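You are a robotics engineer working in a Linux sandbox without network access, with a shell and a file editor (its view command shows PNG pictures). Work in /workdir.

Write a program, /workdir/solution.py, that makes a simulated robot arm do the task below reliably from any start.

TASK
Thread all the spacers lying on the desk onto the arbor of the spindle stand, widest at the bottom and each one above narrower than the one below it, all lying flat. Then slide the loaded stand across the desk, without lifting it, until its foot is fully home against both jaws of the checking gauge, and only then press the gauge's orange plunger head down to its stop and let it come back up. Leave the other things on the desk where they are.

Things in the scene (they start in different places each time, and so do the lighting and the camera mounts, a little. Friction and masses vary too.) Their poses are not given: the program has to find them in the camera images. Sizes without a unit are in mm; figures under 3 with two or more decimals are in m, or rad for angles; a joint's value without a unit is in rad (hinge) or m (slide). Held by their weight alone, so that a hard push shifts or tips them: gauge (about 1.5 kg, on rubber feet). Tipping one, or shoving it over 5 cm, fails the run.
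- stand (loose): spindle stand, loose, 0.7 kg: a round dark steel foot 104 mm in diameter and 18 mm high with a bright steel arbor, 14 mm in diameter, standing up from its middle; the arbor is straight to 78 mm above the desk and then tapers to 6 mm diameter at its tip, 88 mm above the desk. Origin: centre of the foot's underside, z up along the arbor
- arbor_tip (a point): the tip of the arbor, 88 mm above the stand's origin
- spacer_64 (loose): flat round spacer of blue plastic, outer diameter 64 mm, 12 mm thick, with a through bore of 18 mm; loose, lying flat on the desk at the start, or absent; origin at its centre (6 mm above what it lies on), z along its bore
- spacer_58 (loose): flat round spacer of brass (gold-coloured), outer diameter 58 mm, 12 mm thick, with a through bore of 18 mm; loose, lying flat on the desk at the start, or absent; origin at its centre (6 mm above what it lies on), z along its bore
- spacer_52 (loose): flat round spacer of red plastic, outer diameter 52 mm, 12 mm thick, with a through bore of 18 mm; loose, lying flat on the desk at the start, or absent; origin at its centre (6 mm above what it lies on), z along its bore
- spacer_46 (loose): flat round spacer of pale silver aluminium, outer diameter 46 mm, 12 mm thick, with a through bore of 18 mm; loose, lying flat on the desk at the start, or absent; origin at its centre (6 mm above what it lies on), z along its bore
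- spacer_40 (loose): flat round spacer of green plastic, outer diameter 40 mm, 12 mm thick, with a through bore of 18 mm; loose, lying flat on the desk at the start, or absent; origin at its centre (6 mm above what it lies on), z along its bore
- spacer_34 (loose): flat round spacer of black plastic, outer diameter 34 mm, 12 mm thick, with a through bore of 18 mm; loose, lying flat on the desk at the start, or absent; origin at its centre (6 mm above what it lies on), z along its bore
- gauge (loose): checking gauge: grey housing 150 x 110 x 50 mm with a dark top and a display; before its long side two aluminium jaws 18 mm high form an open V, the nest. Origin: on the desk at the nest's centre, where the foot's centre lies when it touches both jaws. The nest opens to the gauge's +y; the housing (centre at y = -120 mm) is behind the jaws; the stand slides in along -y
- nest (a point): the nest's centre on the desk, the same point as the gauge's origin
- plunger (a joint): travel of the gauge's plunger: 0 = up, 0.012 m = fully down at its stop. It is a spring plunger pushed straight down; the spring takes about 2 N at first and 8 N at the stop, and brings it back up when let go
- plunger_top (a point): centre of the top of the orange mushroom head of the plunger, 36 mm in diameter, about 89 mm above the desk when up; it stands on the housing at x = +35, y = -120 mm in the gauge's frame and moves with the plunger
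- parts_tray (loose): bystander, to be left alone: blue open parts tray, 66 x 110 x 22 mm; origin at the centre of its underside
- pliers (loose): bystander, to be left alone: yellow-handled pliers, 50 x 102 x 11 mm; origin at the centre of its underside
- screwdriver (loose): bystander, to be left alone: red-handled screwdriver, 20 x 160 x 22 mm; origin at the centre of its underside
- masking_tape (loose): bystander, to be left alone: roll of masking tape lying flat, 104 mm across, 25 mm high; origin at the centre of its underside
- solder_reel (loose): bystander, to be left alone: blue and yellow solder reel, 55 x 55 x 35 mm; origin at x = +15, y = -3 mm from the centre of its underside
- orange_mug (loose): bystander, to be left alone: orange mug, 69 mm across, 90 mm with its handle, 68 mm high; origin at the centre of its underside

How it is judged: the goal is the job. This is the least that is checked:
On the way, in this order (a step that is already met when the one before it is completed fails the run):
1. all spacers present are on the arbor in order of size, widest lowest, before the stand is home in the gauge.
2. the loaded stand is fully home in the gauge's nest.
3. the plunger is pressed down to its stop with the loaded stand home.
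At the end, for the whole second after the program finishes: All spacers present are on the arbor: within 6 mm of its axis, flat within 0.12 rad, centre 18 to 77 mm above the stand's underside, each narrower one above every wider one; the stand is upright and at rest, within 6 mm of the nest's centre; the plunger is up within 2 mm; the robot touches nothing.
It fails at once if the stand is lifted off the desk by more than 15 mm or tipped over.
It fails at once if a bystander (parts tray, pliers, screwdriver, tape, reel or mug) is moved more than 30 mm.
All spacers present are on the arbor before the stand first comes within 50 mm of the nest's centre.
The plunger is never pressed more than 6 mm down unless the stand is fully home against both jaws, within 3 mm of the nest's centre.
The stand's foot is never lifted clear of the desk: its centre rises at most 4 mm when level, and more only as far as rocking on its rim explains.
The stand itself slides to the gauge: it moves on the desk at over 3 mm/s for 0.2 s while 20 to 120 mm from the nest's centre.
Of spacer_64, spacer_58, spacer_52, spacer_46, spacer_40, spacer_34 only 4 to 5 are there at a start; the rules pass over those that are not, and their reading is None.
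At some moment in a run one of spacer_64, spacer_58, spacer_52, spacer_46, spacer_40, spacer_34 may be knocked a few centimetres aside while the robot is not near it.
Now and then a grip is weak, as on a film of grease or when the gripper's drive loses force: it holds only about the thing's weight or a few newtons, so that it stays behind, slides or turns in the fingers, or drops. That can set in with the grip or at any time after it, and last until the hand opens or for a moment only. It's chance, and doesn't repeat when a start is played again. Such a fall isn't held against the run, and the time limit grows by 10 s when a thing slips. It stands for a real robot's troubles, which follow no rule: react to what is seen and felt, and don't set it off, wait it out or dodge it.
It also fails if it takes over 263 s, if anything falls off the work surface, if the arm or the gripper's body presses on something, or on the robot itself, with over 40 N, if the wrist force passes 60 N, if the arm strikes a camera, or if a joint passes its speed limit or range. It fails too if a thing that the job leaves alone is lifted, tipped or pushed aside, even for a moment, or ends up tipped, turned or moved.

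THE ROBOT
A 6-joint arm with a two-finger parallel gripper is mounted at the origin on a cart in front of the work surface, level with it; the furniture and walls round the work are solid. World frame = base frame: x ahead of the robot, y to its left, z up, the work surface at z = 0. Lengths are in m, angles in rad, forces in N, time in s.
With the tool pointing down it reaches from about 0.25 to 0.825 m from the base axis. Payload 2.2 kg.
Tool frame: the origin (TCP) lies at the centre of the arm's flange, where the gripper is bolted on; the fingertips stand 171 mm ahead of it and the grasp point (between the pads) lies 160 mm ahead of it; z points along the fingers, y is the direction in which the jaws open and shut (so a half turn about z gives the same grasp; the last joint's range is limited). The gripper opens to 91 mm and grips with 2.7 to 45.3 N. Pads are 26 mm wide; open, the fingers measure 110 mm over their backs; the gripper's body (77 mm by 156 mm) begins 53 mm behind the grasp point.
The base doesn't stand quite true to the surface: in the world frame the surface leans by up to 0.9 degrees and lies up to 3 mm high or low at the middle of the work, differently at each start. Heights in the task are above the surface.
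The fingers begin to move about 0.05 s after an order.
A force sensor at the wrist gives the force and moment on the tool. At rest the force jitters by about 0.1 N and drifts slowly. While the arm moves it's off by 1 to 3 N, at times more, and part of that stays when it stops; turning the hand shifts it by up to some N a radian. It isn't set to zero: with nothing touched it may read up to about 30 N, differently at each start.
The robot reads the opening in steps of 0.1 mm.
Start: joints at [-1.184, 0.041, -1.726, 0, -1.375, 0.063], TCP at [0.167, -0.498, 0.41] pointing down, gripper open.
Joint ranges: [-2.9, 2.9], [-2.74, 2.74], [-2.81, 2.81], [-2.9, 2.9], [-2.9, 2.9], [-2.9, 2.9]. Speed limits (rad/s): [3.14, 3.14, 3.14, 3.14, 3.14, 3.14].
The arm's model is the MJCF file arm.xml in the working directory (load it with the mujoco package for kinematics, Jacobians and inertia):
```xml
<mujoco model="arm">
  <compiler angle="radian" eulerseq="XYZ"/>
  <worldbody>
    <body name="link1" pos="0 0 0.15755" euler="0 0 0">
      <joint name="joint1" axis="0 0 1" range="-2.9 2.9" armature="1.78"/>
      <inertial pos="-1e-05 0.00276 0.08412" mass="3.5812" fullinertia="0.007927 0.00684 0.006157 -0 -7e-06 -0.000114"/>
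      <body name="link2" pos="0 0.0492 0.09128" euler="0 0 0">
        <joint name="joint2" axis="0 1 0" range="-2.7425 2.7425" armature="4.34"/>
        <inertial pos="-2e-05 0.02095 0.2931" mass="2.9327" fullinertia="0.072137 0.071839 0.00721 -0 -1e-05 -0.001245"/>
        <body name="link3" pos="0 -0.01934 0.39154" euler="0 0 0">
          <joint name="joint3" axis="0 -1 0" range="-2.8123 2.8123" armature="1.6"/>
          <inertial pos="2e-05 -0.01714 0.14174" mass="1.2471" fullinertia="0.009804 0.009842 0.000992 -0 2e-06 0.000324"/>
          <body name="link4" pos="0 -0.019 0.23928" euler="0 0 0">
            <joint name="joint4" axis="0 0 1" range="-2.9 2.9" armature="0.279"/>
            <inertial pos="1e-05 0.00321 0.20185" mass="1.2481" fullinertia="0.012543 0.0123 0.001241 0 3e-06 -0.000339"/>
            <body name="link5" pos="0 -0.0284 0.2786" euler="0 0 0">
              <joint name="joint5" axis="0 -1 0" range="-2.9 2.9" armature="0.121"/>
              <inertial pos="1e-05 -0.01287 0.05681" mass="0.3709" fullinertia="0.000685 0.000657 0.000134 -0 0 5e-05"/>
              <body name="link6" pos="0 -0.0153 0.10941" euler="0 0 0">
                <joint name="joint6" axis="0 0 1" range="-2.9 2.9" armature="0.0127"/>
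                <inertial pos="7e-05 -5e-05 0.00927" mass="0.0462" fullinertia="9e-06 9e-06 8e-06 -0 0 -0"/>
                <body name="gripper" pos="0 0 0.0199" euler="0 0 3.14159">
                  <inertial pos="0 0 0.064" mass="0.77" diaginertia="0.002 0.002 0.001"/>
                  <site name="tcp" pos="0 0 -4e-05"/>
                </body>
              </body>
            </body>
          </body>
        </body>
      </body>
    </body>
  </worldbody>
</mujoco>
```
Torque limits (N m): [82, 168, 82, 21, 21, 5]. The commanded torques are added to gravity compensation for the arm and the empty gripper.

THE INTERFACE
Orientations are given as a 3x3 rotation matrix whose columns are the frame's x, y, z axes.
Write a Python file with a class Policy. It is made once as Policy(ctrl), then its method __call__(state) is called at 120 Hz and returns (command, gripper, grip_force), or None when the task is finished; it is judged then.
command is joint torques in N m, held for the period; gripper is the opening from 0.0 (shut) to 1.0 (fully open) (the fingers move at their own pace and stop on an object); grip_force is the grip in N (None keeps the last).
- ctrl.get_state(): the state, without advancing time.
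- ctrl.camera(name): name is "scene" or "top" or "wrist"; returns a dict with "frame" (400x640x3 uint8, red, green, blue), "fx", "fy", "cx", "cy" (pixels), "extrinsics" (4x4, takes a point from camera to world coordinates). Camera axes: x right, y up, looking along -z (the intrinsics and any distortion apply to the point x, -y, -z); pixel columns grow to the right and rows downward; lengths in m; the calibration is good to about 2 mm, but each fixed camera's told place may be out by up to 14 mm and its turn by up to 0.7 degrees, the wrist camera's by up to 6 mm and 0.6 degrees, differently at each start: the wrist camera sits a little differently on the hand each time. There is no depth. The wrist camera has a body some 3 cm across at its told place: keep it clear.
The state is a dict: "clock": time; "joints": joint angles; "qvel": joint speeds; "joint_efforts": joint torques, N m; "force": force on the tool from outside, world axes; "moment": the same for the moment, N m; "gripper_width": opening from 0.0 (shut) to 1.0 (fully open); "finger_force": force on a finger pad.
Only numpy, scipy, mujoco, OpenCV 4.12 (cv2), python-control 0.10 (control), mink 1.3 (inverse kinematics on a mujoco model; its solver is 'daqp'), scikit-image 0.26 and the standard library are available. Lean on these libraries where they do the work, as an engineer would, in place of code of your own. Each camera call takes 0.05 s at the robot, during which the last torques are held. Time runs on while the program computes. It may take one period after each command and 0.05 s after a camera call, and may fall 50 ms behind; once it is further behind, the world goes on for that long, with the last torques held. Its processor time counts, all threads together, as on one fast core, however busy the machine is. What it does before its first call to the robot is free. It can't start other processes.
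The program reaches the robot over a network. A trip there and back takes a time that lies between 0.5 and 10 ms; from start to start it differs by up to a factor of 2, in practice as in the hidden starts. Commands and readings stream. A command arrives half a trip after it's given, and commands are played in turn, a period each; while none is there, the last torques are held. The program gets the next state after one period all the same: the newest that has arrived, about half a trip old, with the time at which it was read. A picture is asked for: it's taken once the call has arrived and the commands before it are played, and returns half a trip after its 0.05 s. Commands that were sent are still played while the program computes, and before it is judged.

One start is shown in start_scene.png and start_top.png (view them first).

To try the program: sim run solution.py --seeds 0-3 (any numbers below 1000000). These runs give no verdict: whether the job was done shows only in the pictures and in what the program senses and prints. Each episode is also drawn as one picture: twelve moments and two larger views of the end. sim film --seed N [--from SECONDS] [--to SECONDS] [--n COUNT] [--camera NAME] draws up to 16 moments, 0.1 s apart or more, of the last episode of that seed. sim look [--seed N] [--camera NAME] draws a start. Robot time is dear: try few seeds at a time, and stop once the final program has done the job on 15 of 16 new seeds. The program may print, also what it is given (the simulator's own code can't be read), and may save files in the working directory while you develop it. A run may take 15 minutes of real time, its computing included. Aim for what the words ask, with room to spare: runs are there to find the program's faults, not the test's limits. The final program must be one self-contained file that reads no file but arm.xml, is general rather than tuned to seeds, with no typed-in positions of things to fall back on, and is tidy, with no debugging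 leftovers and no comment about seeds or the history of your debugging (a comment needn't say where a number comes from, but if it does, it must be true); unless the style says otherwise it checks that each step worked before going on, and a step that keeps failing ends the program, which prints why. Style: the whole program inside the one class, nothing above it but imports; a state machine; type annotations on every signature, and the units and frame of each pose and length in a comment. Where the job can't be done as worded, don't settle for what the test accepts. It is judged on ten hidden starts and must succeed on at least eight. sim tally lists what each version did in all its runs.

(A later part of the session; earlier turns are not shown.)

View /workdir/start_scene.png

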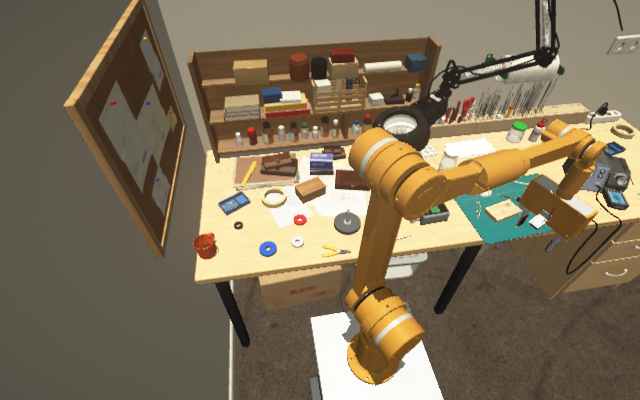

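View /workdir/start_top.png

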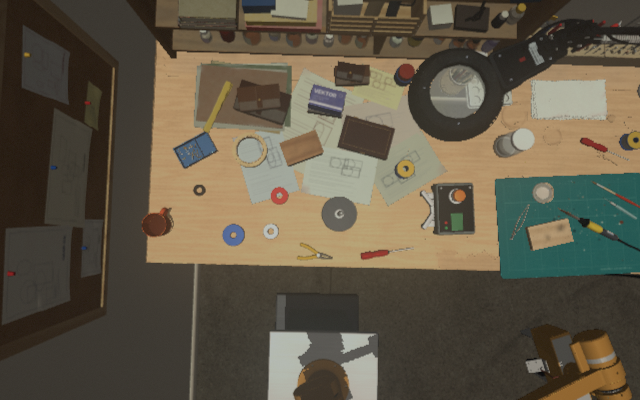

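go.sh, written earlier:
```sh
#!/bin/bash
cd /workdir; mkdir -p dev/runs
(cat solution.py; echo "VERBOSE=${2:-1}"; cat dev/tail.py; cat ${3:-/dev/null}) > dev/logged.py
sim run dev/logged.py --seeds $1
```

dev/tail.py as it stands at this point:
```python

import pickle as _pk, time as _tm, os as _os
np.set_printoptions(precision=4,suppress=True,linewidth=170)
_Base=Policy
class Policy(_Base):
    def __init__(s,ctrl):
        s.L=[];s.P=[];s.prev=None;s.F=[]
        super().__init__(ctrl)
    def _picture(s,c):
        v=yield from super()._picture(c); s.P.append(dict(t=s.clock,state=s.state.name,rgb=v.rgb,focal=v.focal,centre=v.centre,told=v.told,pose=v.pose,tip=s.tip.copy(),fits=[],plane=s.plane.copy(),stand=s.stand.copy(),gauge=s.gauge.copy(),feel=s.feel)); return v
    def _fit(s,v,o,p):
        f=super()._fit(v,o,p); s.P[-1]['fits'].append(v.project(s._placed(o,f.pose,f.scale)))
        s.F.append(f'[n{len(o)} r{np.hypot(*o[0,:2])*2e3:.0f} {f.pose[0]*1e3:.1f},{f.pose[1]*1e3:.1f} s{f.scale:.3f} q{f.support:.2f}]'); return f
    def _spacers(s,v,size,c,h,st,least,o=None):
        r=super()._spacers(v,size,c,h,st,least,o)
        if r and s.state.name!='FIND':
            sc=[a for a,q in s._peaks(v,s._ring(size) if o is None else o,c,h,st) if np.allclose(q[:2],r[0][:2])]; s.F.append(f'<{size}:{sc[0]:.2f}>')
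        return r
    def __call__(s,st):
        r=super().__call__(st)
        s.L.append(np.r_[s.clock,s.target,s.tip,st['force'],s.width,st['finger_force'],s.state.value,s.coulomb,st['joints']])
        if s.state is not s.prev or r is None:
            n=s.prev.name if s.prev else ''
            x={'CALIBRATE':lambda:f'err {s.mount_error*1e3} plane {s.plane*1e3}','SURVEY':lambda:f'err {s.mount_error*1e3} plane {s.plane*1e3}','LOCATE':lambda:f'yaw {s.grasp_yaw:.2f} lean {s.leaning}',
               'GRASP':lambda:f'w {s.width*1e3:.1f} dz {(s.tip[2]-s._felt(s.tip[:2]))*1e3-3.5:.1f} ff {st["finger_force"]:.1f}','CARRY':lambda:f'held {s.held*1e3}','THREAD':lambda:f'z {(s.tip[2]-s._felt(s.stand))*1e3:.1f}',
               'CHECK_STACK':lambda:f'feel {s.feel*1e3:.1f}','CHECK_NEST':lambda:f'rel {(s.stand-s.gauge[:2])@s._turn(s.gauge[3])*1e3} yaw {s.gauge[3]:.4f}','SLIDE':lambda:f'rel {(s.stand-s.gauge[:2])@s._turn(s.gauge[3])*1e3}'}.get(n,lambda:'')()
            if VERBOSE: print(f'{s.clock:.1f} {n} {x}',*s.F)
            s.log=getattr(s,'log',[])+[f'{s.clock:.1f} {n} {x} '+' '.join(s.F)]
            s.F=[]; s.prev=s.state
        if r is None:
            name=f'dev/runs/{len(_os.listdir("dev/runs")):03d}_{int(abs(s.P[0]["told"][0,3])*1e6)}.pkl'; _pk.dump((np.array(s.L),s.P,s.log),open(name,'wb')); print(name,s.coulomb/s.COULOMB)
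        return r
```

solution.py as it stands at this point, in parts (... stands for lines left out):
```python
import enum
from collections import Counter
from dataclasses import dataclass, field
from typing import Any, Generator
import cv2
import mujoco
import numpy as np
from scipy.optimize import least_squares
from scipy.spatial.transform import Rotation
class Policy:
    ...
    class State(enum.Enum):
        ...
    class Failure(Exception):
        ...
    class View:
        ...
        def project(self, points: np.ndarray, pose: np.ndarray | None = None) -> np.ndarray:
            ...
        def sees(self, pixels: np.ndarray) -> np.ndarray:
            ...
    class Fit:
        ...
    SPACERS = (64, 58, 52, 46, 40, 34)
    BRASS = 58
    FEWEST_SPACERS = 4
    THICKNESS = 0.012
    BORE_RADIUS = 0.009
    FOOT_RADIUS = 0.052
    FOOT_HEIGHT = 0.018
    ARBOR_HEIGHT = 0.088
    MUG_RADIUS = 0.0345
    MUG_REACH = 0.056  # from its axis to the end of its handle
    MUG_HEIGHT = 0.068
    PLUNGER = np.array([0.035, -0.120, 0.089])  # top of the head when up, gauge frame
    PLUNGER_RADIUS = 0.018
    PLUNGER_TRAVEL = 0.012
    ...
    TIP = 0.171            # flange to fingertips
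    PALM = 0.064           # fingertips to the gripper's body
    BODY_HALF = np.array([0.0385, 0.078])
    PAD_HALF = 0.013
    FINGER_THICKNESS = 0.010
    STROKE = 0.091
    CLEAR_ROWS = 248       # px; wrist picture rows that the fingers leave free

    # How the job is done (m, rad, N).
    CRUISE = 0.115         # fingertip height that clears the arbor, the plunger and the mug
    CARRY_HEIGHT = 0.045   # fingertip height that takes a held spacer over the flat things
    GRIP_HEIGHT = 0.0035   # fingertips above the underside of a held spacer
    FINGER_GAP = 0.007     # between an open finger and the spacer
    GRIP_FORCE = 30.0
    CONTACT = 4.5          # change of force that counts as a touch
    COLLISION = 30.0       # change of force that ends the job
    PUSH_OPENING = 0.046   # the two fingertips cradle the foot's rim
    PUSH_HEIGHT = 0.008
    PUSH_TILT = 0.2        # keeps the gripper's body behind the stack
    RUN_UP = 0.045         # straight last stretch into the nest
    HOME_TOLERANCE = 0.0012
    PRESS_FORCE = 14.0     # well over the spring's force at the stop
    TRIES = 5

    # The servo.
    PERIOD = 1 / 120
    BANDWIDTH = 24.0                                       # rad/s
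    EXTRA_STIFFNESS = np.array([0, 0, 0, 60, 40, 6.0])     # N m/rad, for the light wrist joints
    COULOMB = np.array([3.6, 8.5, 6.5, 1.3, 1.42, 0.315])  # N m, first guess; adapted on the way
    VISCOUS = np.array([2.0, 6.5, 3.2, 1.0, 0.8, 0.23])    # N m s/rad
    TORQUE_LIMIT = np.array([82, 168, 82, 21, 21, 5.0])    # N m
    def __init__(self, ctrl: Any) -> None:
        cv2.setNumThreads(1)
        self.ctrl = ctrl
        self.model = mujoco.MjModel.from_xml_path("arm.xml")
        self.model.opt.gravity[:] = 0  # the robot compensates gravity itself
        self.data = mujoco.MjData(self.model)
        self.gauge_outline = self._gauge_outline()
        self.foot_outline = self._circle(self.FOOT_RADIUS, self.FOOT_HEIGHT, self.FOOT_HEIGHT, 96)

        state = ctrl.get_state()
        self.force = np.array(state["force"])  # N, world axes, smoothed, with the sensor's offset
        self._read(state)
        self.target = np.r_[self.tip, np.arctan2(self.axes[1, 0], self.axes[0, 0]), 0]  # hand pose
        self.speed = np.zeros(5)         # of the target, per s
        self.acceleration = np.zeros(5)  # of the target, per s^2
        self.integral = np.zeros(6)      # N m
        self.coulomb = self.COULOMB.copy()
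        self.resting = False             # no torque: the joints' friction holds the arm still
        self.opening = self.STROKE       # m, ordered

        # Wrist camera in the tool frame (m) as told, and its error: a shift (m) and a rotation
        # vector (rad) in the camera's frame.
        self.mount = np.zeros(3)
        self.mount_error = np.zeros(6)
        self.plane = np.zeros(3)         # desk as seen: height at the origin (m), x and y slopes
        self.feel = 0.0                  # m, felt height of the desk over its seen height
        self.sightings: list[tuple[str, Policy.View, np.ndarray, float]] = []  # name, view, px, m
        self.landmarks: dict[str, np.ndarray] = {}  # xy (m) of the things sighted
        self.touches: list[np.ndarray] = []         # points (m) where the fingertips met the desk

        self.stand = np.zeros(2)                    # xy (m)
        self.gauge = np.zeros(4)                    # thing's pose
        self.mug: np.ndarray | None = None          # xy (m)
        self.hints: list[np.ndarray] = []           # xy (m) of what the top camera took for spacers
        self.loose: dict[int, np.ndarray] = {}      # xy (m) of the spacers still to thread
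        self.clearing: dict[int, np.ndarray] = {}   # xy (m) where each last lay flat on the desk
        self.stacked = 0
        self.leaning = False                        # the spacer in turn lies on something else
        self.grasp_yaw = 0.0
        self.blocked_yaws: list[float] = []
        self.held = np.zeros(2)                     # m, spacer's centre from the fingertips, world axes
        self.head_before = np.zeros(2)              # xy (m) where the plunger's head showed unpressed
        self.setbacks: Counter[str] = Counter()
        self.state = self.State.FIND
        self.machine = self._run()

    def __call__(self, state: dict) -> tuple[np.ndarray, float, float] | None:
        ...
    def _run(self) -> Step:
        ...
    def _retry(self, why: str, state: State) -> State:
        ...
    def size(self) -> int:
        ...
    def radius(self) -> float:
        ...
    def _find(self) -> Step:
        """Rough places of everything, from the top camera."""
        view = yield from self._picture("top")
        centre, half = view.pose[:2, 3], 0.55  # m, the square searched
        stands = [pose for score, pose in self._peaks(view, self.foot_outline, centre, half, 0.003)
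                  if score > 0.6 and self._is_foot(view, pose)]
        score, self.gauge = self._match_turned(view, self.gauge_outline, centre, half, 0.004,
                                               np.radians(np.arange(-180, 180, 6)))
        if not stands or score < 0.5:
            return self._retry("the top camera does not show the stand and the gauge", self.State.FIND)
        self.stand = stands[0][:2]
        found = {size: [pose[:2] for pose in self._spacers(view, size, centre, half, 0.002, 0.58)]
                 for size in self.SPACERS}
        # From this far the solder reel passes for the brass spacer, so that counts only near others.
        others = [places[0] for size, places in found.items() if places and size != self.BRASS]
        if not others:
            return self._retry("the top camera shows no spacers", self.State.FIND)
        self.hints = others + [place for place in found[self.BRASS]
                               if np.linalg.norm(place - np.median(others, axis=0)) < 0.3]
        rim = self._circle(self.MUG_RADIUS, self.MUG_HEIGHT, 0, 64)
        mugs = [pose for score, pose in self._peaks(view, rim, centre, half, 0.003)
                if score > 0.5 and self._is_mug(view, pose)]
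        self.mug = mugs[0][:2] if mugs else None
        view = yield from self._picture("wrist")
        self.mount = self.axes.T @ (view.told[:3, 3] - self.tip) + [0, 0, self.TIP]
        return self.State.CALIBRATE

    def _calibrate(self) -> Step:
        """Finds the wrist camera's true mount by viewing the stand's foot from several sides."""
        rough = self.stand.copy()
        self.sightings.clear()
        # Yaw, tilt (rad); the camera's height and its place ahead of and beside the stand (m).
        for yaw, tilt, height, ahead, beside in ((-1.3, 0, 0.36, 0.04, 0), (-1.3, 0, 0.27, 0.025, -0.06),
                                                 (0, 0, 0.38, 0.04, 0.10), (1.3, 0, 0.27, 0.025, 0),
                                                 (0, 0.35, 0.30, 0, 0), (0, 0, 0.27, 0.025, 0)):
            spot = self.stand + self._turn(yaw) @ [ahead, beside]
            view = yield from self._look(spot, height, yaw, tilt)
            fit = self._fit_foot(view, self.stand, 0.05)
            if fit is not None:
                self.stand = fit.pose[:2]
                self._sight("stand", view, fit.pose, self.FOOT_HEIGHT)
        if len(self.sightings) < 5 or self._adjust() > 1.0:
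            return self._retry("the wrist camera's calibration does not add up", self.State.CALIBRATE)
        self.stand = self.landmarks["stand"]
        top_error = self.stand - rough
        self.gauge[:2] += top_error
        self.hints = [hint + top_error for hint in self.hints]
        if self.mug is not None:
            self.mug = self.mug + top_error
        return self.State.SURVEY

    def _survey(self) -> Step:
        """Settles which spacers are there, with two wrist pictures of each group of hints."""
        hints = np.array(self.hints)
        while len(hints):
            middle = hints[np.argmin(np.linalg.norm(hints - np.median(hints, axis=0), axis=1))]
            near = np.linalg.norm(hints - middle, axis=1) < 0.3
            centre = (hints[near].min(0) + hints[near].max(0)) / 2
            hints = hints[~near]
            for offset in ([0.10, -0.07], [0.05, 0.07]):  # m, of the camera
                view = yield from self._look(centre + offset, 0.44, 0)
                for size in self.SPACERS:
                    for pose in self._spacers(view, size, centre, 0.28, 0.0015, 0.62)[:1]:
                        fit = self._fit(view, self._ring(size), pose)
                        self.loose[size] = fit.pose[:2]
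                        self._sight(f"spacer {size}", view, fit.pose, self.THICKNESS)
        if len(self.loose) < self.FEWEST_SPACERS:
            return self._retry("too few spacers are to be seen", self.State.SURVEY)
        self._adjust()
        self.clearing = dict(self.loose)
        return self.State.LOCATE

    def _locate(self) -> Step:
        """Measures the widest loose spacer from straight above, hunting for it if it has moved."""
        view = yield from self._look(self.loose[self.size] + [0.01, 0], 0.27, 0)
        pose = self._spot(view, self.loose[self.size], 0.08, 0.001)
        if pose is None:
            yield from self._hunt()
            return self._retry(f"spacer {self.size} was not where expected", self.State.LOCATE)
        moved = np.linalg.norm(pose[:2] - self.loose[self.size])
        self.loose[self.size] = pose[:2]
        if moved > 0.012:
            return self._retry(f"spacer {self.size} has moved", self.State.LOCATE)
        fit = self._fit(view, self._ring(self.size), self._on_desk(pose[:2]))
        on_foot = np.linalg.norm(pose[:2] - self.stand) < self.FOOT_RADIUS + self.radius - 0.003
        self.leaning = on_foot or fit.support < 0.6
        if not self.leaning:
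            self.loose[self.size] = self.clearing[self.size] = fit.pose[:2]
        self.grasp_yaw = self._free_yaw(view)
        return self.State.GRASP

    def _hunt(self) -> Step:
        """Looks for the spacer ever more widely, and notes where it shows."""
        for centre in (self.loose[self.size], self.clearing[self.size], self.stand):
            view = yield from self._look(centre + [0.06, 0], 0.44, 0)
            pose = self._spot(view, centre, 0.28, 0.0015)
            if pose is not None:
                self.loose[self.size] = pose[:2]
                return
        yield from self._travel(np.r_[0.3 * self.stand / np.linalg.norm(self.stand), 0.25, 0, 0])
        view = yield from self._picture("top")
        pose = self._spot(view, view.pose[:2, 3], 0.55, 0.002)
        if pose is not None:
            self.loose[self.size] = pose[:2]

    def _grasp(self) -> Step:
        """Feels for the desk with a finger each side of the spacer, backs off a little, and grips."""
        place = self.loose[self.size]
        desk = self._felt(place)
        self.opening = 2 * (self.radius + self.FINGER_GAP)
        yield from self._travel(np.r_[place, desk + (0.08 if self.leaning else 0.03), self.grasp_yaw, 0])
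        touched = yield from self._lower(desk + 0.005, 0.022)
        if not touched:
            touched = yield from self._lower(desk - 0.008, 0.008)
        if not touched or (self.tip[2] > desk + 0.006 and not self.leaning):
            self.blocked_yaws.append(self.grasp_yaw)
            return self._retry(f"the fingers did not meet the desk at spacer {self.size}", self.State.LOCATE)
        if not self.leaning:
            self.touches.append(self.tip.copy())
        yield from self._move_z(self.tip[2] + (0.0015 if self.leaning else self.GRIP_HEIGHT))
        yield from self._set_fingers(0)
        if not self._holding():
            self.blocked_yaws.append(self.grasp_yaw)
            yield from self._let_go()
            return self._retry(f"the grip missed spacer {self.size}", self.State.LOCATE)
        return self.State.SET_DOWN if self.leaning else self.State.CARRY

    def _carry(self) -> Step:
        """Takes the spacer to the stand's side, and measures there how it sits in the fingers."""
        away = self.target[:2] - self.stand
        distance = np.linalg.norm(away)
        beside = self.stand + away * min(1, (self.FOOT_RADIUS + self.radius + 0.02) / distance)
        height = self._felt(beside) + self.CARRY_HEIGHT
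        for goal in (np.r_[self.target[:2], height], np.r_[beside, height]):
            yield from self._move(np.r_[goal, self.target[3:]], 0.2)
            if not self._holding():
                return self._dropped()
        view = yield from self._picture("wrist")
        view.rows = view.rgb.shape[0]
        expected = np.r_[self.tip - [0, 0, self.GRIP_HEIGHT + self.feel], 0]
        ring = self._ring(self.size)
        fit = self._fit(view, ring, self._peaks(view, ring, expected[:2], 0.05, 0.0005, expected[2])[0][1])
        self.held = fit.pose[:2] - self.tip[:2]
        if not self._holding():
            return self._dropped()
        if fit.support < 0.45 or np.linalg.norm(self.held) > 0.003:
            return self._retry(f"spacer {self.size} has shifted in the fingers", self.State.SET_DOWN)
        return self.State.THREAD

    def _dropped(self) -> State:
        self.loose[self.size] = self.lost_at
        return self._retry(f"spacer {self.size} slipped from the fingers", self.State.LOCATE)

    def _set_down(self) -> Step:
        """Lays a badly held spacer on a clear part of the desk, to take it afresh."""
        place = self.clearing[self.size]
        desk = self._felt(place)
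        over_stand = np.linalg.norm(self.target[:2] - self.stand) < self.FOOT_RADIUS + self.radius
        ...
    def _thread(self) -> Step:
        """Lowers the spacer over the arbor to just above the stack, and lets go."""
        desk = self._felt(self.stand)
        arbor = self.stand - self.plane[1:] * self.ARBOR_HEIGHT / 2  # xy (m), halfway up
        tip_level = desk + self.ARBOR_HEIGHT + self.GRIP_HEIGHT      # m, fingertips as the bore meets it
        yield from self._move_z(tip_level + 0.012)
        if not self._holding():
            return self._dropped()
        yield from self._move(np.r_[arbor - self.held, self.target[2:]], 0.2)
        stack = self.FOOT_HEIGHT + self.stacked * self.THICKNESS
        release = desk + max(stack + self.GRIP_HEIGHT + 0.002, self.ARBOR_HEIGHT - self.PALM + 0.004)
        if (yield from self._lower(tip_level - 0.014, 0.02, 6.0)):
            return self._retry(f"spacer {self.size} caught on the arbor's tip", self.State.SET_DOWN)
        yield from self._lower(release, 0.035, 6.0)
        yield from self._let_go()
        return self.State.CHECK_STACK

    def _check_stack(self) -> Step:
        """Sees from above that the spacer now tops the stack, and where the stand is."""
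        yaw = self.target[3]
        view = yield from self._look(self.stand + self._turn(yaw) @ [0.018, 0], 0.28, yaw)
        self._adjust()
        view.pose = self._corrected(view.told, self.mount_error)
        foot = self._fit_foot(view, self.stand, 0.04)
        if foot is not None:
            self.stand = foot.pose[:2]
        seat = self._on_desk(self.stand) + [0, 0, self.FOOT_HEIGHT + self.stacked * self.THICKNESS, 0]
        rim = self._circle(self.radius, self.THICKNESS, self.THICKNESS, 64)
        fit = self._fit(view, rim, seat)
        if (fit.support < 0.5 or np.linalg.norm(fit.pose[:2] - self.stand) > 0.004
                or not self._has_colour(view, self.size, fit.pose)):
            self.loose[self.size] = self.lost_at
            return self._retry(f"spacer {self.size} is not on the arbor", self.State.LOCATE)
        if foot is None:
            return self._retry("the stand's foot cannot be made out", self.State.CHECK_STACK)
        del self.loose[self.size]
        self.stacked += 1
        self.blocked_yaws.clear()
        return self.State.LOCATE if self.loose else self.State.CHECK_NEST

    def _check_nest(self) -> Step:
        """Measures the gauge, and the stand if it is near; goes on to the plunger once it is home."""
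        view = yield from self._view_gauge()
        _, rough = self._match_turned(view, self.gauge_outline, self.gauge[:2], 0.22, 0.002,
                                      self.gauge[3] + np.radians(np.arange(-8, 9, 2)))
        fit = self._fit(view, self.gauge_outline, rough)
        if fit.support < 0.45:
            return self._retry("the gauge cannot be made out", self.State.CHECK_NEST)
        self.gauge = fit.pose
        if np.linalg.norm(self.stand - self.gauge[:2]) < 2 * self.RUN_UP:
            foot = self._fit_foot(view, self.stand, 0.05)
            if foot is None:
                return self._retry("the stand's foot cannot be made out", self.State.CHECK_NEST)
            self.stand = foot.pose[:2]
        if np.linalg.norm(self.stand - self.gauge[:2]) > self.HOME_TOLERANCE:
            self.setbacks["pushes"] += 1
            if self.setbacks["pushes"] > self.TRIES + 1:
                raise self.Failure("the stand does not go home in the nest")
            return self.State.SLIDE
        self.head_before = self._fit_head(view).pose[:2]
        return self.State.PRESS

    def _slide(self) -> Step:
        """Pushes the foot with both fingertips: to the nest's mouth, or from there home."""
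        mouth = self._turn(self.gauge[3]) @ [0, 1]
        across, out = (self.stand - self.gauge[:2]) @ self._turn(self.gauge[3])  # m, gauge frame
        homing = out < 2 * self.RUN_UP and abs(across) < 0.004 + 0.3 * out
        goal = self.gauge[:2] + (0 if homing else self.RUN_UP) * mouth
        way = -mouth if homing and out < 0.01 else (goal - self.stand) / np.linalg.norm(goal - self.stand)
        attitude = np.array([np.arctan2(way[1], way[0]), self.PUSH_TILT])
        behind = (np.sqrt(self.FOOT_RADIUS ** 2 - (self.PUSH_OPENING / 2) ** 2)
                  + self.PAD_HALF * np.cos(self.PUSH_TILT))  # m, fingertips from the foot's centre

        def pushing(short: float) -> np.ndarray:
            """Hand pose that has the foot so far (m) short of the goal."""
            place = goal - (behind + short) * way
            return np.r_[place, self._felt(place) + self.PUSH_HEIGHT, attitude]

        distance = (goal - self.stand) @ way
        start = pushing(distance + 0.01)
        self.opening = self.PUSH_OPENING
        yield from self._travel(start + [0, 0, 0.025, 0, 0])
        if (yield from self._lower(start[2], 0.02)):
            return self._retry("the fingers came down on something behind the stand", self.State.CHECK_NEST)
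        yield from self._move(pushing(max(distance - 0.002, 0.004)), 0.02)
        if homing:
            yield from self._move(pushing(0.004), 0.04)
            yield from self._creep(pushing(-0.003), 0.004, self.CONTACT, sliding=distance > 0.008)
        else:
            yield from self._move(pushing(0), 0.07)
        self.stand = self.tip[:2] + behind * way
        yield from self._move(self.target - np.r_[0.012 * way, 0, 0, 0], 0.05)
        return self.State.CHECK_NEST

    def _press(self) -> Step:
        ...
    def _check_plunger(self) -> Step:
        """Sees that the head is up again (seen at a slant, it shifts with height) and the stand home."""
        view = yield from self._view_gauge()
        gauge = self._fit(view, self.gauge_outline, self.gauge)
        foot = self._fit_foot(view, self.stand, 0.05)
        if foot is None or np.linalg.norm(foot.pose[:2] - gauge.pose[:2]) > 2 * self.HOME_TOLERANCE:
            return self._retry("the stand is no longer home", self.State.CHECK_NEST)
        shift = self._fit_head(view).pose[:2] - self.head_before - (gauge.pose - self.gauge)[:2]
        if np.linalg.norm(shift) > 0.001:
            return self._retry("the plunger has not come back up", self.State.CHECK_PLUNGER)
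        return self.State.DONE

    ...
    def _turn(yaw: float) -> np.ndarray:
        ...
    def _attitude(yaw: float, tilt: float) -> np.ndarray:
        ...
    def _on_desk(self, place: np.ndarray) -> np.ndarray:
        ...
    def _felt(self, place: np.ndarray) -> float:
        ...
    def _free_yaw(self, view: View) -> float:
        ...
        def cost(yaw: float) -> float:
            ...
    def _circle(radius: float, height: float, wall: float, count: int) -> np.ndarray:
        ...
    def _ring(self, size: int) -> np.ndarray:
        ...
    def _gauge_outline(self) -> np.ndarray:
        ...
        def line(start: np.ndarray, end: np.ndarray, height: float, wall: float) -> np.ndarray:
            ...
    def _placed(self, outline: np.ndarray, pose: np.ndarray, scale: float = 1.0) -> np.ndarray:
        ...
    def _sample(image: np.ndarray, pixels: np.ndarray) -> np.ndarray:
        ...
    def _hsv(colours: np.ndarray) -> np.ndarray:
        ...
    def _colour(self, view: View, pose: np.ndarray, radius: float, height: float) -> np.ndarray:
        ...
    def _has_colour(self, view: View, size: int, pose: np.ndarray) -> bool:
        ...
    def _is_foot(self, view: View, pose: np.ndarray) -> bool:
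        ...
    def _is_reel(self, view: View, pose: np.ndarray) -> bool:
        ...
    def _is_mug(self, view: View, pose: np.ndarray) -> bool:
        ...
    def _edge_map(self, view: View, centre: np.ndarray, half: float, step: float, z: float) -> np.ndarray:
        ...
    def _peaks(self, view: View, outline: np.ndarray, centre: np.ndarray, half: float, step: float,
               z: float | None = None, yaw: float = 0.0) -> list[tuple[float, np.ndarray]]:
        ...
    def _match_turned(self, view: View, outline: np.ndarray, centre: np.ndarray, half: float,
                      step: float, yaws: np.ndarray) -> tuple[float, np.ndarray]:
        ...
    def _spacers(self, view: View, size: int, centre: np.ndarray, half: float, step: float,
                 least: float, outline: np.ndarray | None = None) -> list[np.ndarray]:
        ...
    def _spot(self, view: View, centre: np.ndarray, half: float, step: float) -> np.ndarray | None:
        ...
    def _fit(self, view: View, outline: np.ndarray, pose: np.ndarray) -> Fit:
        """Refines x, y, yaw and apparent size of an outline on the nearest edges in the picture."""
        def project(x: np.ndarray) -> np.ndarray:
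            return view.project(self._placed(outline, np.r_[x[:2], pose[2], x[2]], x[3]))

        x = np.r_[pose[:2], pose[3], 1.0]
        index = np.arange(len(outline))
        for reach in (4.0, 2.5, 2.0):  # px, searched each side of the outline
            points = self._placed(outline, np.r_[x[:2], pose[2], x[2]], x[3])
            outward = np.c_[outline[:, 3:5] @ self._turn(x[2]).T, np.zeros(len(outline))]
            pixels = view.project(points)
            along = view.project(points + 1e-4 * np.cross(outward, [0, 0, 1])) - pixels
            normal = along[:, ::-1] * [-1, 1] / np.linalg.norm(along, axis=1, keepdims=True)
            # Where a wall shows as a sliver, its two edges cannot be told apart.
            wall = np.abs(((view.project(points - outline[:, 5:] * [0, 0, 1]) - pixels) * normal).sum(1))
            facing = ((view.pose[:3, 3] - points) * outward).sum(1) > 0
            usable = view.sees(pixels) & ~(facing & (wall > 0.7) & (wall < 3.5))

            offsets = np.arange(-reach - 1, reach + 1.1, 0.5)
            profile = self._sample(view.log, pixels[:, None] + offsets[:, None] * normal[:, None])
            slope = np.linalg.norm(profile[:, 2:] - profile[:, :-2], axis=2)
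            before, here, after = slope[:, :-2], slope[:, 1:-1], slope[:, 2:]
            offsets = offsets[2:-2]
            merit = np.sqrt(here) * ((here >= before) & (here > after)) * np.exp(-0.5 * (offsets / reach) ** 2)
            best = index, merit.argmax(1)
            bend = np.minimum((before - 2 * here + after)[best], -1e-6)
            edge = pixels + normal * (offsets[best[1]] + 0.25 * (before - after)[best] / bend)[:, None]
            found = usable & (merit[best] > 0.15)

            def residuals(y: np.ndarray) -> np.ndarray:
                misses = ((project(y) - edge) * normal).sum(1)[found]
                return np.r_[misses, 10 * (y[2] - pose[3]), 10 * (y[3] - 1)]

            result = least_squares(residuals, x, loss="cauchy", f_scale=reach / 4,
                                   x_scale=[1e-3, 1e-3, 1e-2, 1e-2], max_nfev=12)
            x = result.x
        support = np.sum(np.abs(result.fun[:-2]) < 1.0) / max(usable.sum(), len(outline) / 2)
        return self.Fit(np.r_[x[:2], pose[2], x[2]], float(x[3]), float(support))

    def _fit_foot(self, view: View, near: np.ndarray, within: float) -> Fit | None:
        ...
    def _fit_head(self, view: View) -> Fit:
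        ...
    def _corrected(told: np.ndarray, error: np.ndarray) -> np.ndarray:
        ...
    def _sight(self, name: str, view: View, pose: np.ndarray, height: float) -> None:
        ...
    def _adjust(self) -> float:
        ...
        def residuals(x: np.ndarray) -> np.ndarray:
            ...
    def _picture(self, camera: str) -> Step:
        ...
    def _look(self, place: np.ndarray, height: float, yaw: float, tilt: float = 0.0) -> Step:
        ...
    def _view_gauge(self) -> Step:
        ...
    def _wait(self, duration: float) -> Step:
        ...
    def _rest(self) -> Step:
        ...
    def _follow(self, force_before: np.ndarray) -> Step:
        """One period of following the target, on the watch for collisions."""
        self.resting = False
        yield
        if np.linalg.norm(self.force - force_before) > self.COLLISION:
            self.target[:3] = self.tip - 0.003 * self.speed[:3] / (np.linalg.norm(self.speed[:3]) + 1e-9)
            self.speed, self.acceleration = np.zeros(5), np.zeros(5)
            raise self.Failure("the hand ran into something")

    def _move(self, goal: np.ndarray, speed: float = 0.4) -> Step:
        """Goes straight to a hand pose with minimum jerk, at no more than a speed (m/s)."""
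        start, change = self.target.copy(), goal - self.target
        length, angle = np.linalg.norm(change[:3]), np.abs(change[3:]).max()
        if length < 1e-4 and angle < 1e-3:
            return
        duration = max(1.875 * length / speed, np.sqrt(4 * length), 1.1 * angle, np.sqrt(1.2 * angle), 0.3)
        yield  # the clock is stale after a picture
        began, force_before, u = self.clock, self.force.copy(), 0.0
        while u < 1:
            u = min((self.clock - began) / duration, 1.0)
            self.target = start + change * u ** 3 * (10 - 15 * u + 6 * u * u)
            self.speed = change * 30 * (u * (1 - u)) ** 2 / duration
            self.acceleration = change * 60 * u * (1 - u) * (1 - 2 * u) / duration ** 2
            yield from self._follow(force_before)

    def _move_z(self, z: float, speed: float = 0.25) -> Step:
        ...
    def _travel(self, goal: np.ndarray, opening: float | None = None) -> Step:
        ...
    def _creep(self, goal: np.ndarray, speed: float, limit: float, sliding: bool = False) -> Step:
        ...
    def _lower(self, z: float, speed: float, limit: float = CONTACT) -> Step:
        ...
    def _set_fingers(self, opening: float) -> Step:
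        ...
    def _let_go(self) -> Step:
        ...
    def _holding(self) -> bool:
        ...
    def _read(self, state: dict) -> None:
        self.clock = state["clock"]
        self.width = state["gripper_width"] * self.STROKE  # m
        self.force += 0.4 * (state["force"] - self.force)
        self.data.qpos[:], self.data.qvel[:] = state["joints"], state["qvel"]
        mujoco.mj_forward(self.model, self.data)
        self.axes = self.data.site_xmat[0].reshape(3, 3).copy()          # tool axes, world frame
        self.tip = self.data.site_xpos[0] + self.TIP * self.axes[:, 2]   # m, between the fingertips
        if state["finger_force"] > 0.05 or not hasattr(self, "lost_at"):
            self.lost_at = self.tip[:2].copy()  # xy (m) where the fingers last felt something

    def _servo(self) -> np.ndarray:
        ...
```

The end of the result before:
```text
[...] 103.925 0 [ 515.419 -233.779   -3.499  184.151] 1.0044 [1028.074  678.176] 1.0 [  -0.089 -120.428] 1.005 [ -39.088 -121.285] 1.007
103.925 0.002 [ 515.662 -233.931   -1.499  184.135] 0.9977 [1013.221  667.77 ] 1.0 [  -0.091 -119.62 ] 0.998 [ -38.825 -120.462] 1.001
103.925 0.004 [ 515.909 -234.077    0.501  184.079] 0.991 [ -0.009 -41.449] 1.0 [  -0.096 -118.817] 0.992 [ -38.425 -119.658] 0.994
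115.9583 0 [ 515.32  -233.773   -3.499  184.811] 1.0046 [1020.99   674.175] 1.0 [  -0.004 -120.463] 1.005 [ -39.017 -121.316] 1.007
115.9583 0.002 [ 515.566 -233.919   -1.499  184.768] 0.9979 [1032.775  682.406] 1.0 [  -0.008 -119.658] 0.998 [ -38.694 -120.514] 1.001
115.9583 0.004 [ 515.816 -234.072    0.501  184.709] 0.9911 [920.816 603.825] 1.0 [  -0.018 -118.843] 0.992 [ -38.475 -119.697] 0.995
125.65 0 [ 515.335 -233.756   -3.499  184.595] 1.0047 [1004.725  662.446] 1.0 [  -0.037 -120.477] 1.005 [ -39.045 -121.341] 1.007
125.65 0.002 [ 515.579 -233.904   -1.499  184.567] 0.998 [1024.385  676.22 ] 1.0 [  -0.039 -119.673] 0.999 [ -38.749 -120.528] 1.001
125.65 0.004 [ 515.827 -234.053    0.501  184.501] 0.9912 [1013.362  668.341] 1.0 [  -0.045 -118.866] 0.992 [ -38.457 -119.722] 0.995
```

```bash
cd /workdir; cat > dev/ed.py <<'E'
s=open('/workdir/solution.py').read()
def rep(a,b):
    global s
    assert s.count(a)==1,(s.count(a),a); s=s.replace(a,b)
def save(): open('/workdir/solution.py','w').write(s)
E
python - <<'E'
import sys; sys.path.insert(0,'dev')
from ed import *
rep('''        if state["finger_force"] > 0.05 or not hasattr(self, "lost_at"):
            self.lost_at = self.tip[:2].copy()  # xy (m) where the fingers last felt something
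''','')
rep('''        self.resting = False
        yield
''','''        self.resting = False
        yield
        if self.loose and self._holding():
            self.last_held = self.tip[:2].copy()
''')
rep('''        self.head_before =''','''        self.last_held = np.zeros(2)                # xy (m) where it was last in the fingers
        self.seated = False                         # the last push was felt to end on the jaws
        self.head_before =''')
rep('''    def _dropped(self) -> State:
        self.loose[self.size] = self.lost_at
''','''    def _dropped(self) -> State:
        """Goes back for a spacer that is no longer in the fingers."""
        self.loose[self.size] = self.last_held
''')
rep("self.loose[self.size] = self.lost_at","self.loose[self.size] = self.last_held")
rep('''        self.hints = others + [''','''        self.loose = {size: pose[:2] for size in self.SPACERS if size != self.BRASS
                      for pose in self._spacers(view, size, centre, half, 0.002, 0.8)[:1]}  # the sure ones
        self.hints = others + [''')
rep('''        if self.mug is not None:
            self.mug =''','''        self.loose = {size: place + top_error for size, place in self.loose.items()}
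        if self.mug is not None:
            self.mug =''')
rep('''            yield from self._hunt()
            return self._retry(f"spacer {self.size} was not where expected", self.State.LOCATE)
''','''            if (yield from self._hunt()):
                return self._retry(f"spacer {self.size} was not where expected", self.State.LOCATE)
            return self._retry(f"spacer {self.size} is not to be seen on the desk", self.State.CHECK_STACK)
''')
rep('''and notes where it shows."""''','''notes where it shows, and tells whether it did."""''')
rep('''                self.loose[self.size] = pose[:2]
                return
''','''                self.loose[self.size] = pose[:2]
                return True
''')
rep('''        if pose is not None:
            self.loose[self.size] = pose[:2]

''','''        if pose is not None:
            self.loose[self.size] = pose[:2]
        return pose is not None

''')
rep("self.tip[2] > desk + 0.006 and","self.tip[2] > desk + 0.008 and")
rep("touched = yield from self._lower(desk + 0.005, 0.022)","touched = yield from self._lower(desk + (0.004 if self.touches else 0.007), 0.022)")
rep('''        if not self.leaning:
            self.touches.append(self.tip.copy())
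''','''        touch = self.tip.copy()
''')
rep('''        yield from self._set_fingers(0)
''','''        yield from self._set_fingers(2 * self.radius - self.SQUEEZE)
''')
rep('''        return self.State.SET_DOWN if self.leaning else self.State.CARRY
''','''        self.last_held = place
        if self.leaning:
            return self.State.SET_DOWN
        self.touches.append(touch)
        pads = self._turn(self.grasp_yaw)[:, 0]  # across the pads, the fingers centre it themselves
        self.held = pads * ((place - self.tip[:2]) @ pads)
        return self.State.CARRY
''')
rep("    GRIP_FORCE = 30.0\n","    SQUEEZE = 0.012        # the fingers shut this far past a spacer's width, so never on the arbor\n    GRIP_FORCE = 30.0\n")
rep("and measures there how it sits in the fingers","and sees there that it still sits as it was taken")
rep('''        expected = np.r_[self.tip - [0, 0, self.GRIP_HEIGHT + self.feel], 0]
        ring = self._ring(self.size)
        fit = self._fit(view, ring, self._peaks(view, ring, expected[:2], 0.05, 0.0005, expected[2])[0][1])
        self.held = fit.pose[:2] - self.tip[:2]
        if not self._holding():
            return self._dropped()
        if fit.support < 0.45 or np.linalg.norm(self.held) > 0.003:
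''','''        expected = self.tip[:2] + self.held
        ring = self._ring(self.size)
        _, rough = self._peaks(view, ring, expected, 0.05, 0.0005, self.tip[2] - self.GRIP_HEIGHT)[0]
        fit = self._fit(view, ring, rough)
        self._adjust()
        yield
        if not self._holding():
            return self._dropped()
        if fit.support < 0.45 or np.linalg.norm(fit.pose[:2] - expected) > 0.003:
''')
rep('''        self._adjust()
        view.pose = self._corrected(view.told, self.mount_error)
''','')
rep('''        stack = self.FOOT_HEIGHT + self.stacked''','''        if not self._holding():
            return self.State.CHECK_STACK
        stack = self.FOOT_HEIGHT + self.stacked''')
rep('''            return self._retry(f"spacer {self.size} caught on the arbor's tip", self.State.SET_DOWN)
        yield from self._lower(release, 0.035, 6.0)
''','''            # Back off, unless it is wedged on and would lift the stand.
            if not (yield from self._creep(np.r_[self.target[:2], tip_level + 0.012, self.target[3:]], 0.01, 9.0)):
                return self._retry(f"spacer {self.size} caught on the arbor's tip", self.State.SET_DOWN)
        elif self._holding():
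            yield from self._lower(release, 0.035, 6.0)
''')
rep("        if np.linalg.norm(self.stand - self.gauge[:2]) > self.HOME_TOLERANCE:","        if not self.seated or np.linalg.norm(self.stand - self.gauge[:2]) > self.HOME_TOLERANCE:")
rep("HOME_TOLERANCE = 0.0012","HOME_TOLERANCE = 0.0018")
rep("> 2 * self.HOME_TOLERANCE:","> self.HOME_TOLERANCE + 0.001:")
rep('''            yield from self._creep(pushing(-0.003), 0.004, self.CONTACT, sliding=distance > 0.008)
''','''            self.seated = yield from self._creep(pushing(-0.005), 0.004, self.CONTACT, distance > 0.008)
''')
rep('''        yield from self._move(self.target - np.r_[0.012 * way, 0, 0, 0], 0.05)
''','''        for back, speed in ((0.003, 0.006), (0.009, 0.05)):  # eases off first, so that nothing springs back
            yield from self._move(self.target - np.r_[back * way, 0, 0, 0], speed)
''')
rep('''        distance = (goal - self.stand) @ way
''','''        distance = (goal - self.stand) @ way
        self.seated = False
''')
rep('''        duration = max(1.875 * length / speed, np.sqrt(4 * length), 1.1 * angle, np.sqrt(1.2 * angle), 0.3)
''','''        swing = np.arctan2(goal[1], goal[0]) - np.arctan2(start[1], start[0])
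        angle = max(angle, abs(swing), abs(swing - change[3]))  # the first and the last joint's turn
        duration = max(1.875 * length / speed, np.sqrt(4 * length), 0.95 * angle, np.sqrt(1.2 * angle), 0.3)
''')
rep("np.r_[misses, 10 * (y[2] - pose[3]), 10 * (y[3] - 1)]","np.r_[misses, 100 * (y[:2] - pose[:2]), 10 * (y[2] - pose[3]), 10 * (y[3] - 1)]")
rep("result.fun[:-2]","result.fun[:-4]")
save()
E
sed -i "s/'CARRY':lambda:f'held {s.held\*1e3}'/'CARRY':lambda:f'held {s.held*1e3} tip {s.tip[:2]*1e3}'/" dev/tail.py
time dev/go.sh 8,20,15
```

```text
seed 8: ran (117.59 s, 1.69 s of it while the program computed)
  peaks (forces smoothed over 0.04 s; joint_speed as a share of its limit): {'wrist_N': 14.77, 'joint_speed': 0.8}
  printed:
    0.0  
    1.4 FIND 
    11.6 CALIBRATE err [ 0.9366  0.5818 -0.6244  1.5031  1.6548  6.0402] plane [-1.9654 -0.0046  0.0019] [n96 r104 567.9,-29.8 s0.985 q1.00] [n96 r104 567.9,-30.1 s0.985 q1.00] [n96 r104 566.7,-30.3 s0.989 q1.00] [n96 r104 567.8,-31.0 s0.986 q1.00] [n96 r104 567.1,-29.9 s0.984 q1.00] [n96 r104 567.5,-30.2 s0.987 q1.00]
    14.3 SURVEY err [ 1.0199  0.6018 -0.6115  1.4789  1.9262  6.1537] plane [-2.0102 -0.0936 -0.5141] <58:0.88> [n96 r58 428.0,149.3 s0.990 q1.00] <52:0.94> [n96 r52 432.6,372.4 s0.970 q0.96] <46:0.66> [n96 r46 561.8,139.4 s0.967 q0.89] <40:0.95> [n96 r40 430.8,250.3 s0.975 q1.00] <58:0.89> [n96 r58 427.9,149.0 s0.987 q0.96] <52:0.95> [n96 r52 432.8,372.3 s0.984 q1.00] <40:0.97> [n96 r40 430.6,251.1 s0.975 q1.00]
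    15.9 LOCATE yaw 0.00 lean False <58:0.92> [n96 r58 428.0,149.6 s0.994 q0.96]
    19.8 GRASP w 57.0 dz 2.5 ff 30.0
    21.6 CARRY held [0.9304 0.2045] tip [506.1453  49.3439] [n96 r58 507.1,49.5 s0.975 q0.74]
    26.9 THREAD z 27.6
    28.3 CHECK_STACK feel 2.2 [n96 r104 568.2,-30.4 s0.991 q1.00] [n64 r58 567.3,-30.4 s0.985 q1.00]
    30.6 LOCATE yaw 1.22 lean False <52:0.97> [n96 r52 432.7,372.8 s0.981 q1.00]
    35.6 GRASP w 50.0 dz -0.1 ff 30.0
    39.3 CARRY held [-0.1622 -0.5892] tip [537.0899  62.5919] [n96 r52 536.9,62.0 s0.984 q0.73]
    44.2 THREAD z 35.1
    45.6 CHECK_STACK feel 2.2 [n96 r104 568.1,-30.4 s0.990 q1.00] [n64 r52 568.3,-29.3 s0.978 q1.00]
    47.2 LOCATE yaw 0.00 lean False <46:0.67> [n96 r46 562.1,139.7 s0.964 q0.90]
    51.5 GRASP w 45.2 dz -0.9 ff 30.0
    52.8 CARRY held [-0.3552 -0.0829] tip [564.7745  64.4768] [n96 r46 564.4,64.4 s0.991 q0.76]
    57.4 THREAD z 47.1
    58.7 CHECK_STACK feel 2.0 [n96 r104 568.2,-30.3 s0.992 q0.99] [n64 r46 569.3,-30.0 s0.993 q1.00]
    60.5 s: spacer 40 has moved; trying again
    61.3 LOCATE yaw 0.00 lean False <40:0.69> <40:0.96> [n96 r40 436.1,323.4 s0.976 q1.00]
    65.5 GRASP w 39.1 dz -0.3 ff 30.0
    68.8 CARRY held [-0.5653 -0.1638] tip [536.0667  56.0319] [n96 r40 535.5,55.9 s0.976 q0.72]
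    73.0 THREAD z 59.1
    74.3 CHECK_STACK feel 2.0 [n96 r104 568.2,-30.4 s0.992 q1.00] [n64 r40 568.5,-30.4 s0.999 q0.83]
    75.7 CHECK_NEST rel [ 85.7919 192.5337] yaw 0.1191 [n362 r365 505.9,-231.7 s1.000 q0.97]
    86.5 SLIDE rel [ 0.0658 45.2765]
    89.8 CHECK_NEST rel [ 0.6516 46.5174] yaw 0.1187 [n362 r365 505.9,-231.8 s1.000 q0.95] [n96 r104 501.1,-185.5 s0.993 q0.99]
    99.0 SLIDE rel [ 0.455  -1.0664]
    101.8 CHECK_NEST rel [0.4343 0.9183] yaw 0.1196 [n362 r365 505.8,-231.8 s1.000 q0.96] [n96 r104 506.2,-230.9 s0.993 q0.97] [n64 r36 555.1,-344.8 s0.958 q0.97]
    112.4 PRESS 
    Done: 4 spacers threaded, stand home, plunger pressed and up.
    116.1 CHECK_PLUNGER  [n362 r365 505.8,-231.9 s1.000 q0.96] [n96 r104 506.1,-230.9 s0.994 q0.97] [n64 r36 555.1,-344.8 s0.958 q1.00]
    116.3 DONE 
    dev/runs/002_445433.pkl [1.1573 1.4514 1.0891 0.9897 1.0517 1.007 ]
seed 20: ran (114.48 s, 1.65 s of it while the program computed)
  peaks (forces smoothed over 0.04 s; joint_speed as a share of its limit): {'wrist_N': 15.09, 'joint_speed': 0.87}
  printed:
    0.0  
    1.4 FIND 
    11.3 CALIBRATE err [-1.4585 -1.1208 -2.2655  6.1739 -3.3408 -1.5034] plane [-0.6422  0.0002 -0.0015] [n96 r104 526.3,-45.7 s0.997 q1.00] [n96 r104 526.6,-46.3 s1.002 q0.99] [n96 r104 526.1,-46.7 s0.997 q1.00] [n96 r104 527.3,-46.3 s0.999 q0.99] [n96 r104 526.0,-46.8 s1.002 q1.00] [n96 r104 526.8,-46.8 s0.999 q0.98]
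    14.1 SURVEY err [-1.3976 -1.1853 -2.239   6.4544 -3.1141 -1.787 ] plane [-2.9446  3.4443 -7.7914] <58:0.87> [n96 r58 556.0,262.9 s0.978 q0.98] <52:0.93> [n96 r52 435.4,246.8 s0.969 q1.00] <46:0.90> [n96 r46 446.1,148.3 s0.978 q1.00] <40:0.92> [n96 r40 562.8,356.3 s0.969 q0.87] <58:0.86> [n96 r58 555.8,263.9 s0.977 q0.97] <52:0.95> [n96 r52 435.2,248.1 s0.971 q1.00] <46:0.92> [n96 r46 446.0,148.8 s0.974 q1.00] <40:0.95> [n96 r40 562.4,357.2 s0.970 q0.98]
    15.3 LOCATE yaw 0.00 lean False <58:0.87> [n96 r58 556.0,263.3 s0.985 q0.96]
    19.2 GRASP w 57.5 dz 2.8 ff 30.0
    21.8 CARRY held [1.3047 0.0142] tip [536.1484  54.3024] [n96 r58 537.5,54.3 s0.967 q0.68]
    27.1 THREAD z 27.6
    28.5 CHECK_STACK feel 2.5 [n96 r104 526.8,-46.4 s0.994 q0.99] [n64 r58 525.6,-46.1 s0.992 q0.98]
    30.2 LOCATE yaw 0.00 lean False <52:0.96> [n96 r52 434.3,247.3 s0.978 q0.99]
    34.5 GRASP w 51.2 dz -0.6 ff 30.0
    37.1 CARRY held [-0.1168 -0.4567] tip [497.3146  47.0948] [n96 r52 497.2,46.6 s0.986 q0.69]
    42.1 THREAD z 35.1
    43.4 CHECK_STACK feel 2.4 [n96 r104 526.8,-46.4 s0.995 q0.99] [n64 r52 526.9,-45.8 s0.984 q1.00]
    44.7 LOCATE yaw 0.00 lean False <46:0.91> [n96 r46 445.8,148.3 s0.981 q1.00]
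    48.9 GRASP w 44.4 dz 0.1 ff 30.0
    50.6 CARRY held [-0.5195 -0.4258] tip [490.3787  41.3739] [n96 r46 489.9,40.9 s0.979 q0.70]
    55.2 THREAD z 47.1
    56.5 CHECK_STACK feel 2.5 [n96 r104 526.8,-46.4 s0.994 q0.99] [n64 r46 527.2,-45.8 s0.992 q1.00]
    58.6 LOCATE yaw 0.00 lean False <40:0.95> [n96 r40 562.7,357.5 s0.976 q1.00]
    62.9 GRASP w 39.1 dz -0.6 ff 30.0
    66.5 CARRY held [-0.4547 -0.4382] tip [534.7792  45.4979] [n96 r40 534.3,45.1 s0.976 q0.67]
    70.7 THREAD z 59.1
    71.9 CHECK_STACK feel 2.5 [n96 r104 526.8,-46.3 s0.993 q0.99] [n64 r40 526.7,-46.2 s1.016 q0.73]
    73.4 CHECK_NEST rel [ 25.7446 216.0551] yaw 0.0100 [n362 r365 503.2,-262.6 s1.004 q0.94]
    83.8 SLIDE rel [-0.6881 45.3902]
    86.8 CHECK_NEST rel [-0.4049 47.0457] yaw 0.0083 [n362 r365 503.4,-262.6 s1.005 q0.89] [n96 r104 502.6,-215.6 s0.993 q0.96]
    96.1 SLIDE rel [ 0.4449 -1.4528]
    98.8 CHECK_NEST rel [0.3094 0.6031] yaw 0.0076 [n362 r365 503.5,-262.6 s1.005 q0.88] [n96 r104 503.8,-262.0 s0.995 q0.97] [n64 r36 539.2,-380.4 s0.971 q0.95]
    109.3 PRESS 
    Done: 4 spacers threaded, stand home, plunger pressed and up.
    113.0 CHECK_PLUNGER  [n362 r365 503.4,-262.8 s1.004 q0.89] [n96 r104 503.8,-262.0 s0.995 q0.99] [n64 r36 539.2,-380.5 s0.970 q0.97]
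    113.2 DONE 
    dev/runs/001_456954.pkl [1.1594 1.4869 1.2845 1.0206 1.0382 1.0115]
seed 15: ran (117.42 s, 1.7 s of it while the program computed)
  peaks (forces smoothed over 0.04 s; joint_speed as a share of its limit): {'wrist_N': 15.89, 'joint_speed': 0.89}
  printed:
    0.0  
    1.4 FIND 
    11.5 CALIBRATE err [ 3.246  -1.4124 -3.7621  7.8924 -7.0834  0.7789] plane [-5.8274  0.0141  0.0935] [n96 r104 546.5,-41.2 s0.987 q1.00] [n96 r104 545.9,-42.2 s0.986 q1.00] [n96 r104 540.9,-36.0 s0.989 q1.00] [n96 r104 536.7,-40.6 s0.982 q0.98] [n96 r104 540.2,-37.4 s0.988 q0.98] [n96 r104 542.0,-37.7 s0.984 q1.00]
    14.3 SURVEY err [ 3.4958 -1.3976 -3.8254  7.8104 -6.1113  0.5567] plane [-7.3498  3.6814  7.2985] <58:0.86> [n96 r58 557.3,268.7 s1.002 q0.94] <52:0.93> [n96 r52 435.5,361.2 s1.051 q0.62] <46:0.91> [n96 r46 437.3,163.6 s0.987 q1.00] <34:0.90> [n96 r34 541.6,380.1 s0.992 q0.78] <58:0.85> [n96 r58 557.8,267.7 s1.007 q0.99] <52:0.96> [n96 r52 435.8,361.7 s0.993 q1.00] <46:0.89> [n96 r46 437.6,162.4 s0.989 q1.00] <34:0.97> [n96 r34 542.2,378.9 s0.991 q1.00]
    15.6 LOCATE yaw 0.00 lean False <58:0.91> [n96 r58 557.8,268.5 s1.000 q0.94]
    19.3 GRASP w 57.4 dz 3.8 ff 30.0
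    21.9 CARRY held [1.5853 0.3378] tip [546.5573  58.2354] [n96 r58 548.1,58.6 s0.968 q0.79]
    27.1 THREAD z 27.6
    28.5 CHECK_STACK feel 3.6 [n96 r104 541.4,-42.8 s0.993 q1.00] [n64 r58 540.0,-43.5 s0.985 q1.00]
    30.8 LOCATE yaw 0.87 lean False <52:0.96> [n96 r52 436.8,361.9 s0.988 q1.00]
    35.4 GRASP w 51.3 dz 0.1 ff 30.0
    39.1 CARRY held [-0.1261 -0.6944] tip [516.6609  52.1001] [n96 r52 516.5,51.4 s0.985 q0.70]
    44.0 THREAD z 35.0
    45.4 CHECK_STACK feel 3.7 [n96 r104 541.4,-42.6 s0.992 q1.00] [n64 r52 541.6,-42.1 s0.983 q1.00]
    48.2 s: spacer 46 was not where expected; trying again
    49.3 LOCATE yaw 0.00 lean False <46:0.85> <46:0.85> [n96 r46 500.7,129.1 s0.970 q0.88]
    53.6 GRASP w 44.4 dz -0.6 ff 30.0
    55.0 CARRY held [-1.1158 -0.2901] tip [519.2392  49.8053] [n96 r46 518.1,49.5 s0.989 q0.71]
    59.6 THREAD z 47.1
    60.9 CHECK_STACK feel 3.4 [n96 r104 541.5,-42.8 s0.996 q1.00] [n64 r46 542.7,-42.9 s0.989 q1.00]
    63.1 LOCATE yaw -0.17 lean False <34:0.96> [n96 r34 542.6,378.9 s0.981 q1.00]
    67.4 GRASP w 33.2 dz -0.6 ff 30.0
    71.1 CARRY held [-0.0011 -0.3686] tip [541.5869  46.3158] [n96 r34 541.6,45.9 s0.959 q0.76]
    75.3 THREAD z 59.1
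    76.5 CHECK_STACK feel 3.4 [n96 r104 541.5,-42.8 s0.996 q1.00] [n64 r34 541.6,-43.3 s0.976 q1.00]
    77.9 CHECK_NEST rel [-18.4983 199.4732] yaw -0.1797 [n362 r365 524.0,-242.4 s0.997 q0.90]
    87.5 SLIDE rel [-0.5001 45.2349]
    90.2 CHECK_NEST rel [-0.6257 46.815 ] yaw -0.1795 [n362 r365 524.0,-242.3 s0.997 q0.92] [n96 r104 531.8,-196.1 s0.995 q1.00]
    99.3 SLIDE rel [ 0.4343 -0.7334]
    102.0 CHECK_NEST rel [0.0712 1.1834] yaw -0.1809 [n362 r365 524.2,-242.3 s0.997 q0.90] [n96 r104 524.5,-241.2 s0.996 q0.90] [n64 r36 537.3,-365.2 s0.958 q0.97]
    112.5 PRESS 
    Done: 4 spacers threaded, stand home, plunger pressed and up.
    115.9 CHECK_PLUNGER  [n362 r365 524.1,-242.4 s0.997 q0.91] [n96 r104 524.5,-241.2 s0.996 q0.90] [n64 r36 537.3,-365.2 s0.958 q1.00]
    116.1 DONE 
    dev/runs/003_443533.pkl [1.0928 1.4967 1.2135 1.0299 1.0465 1.0195]
seed 8 drawn, picture: /workdir/pics/film_6_8.png
seed 15 drawn, picture: /workdir/pics/film_6_15.png
seed 20 drawn, picture: /workdir/pics/film_6_20.png
3 run
Traceback (most recent call last):
  File "<stdin>", line 13, in <module>
  File "/workdir/dev/ed.py", line 4, in rep
    assert s.count(a)==1,(s.count(a),a); s=s.replace(a,b)
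           ^^^^^^^^^^^^^
AssertionError: (2, '        self.head_before =')

real	3m32.139s
user	0m0.037s
sys	0m0.011s
```

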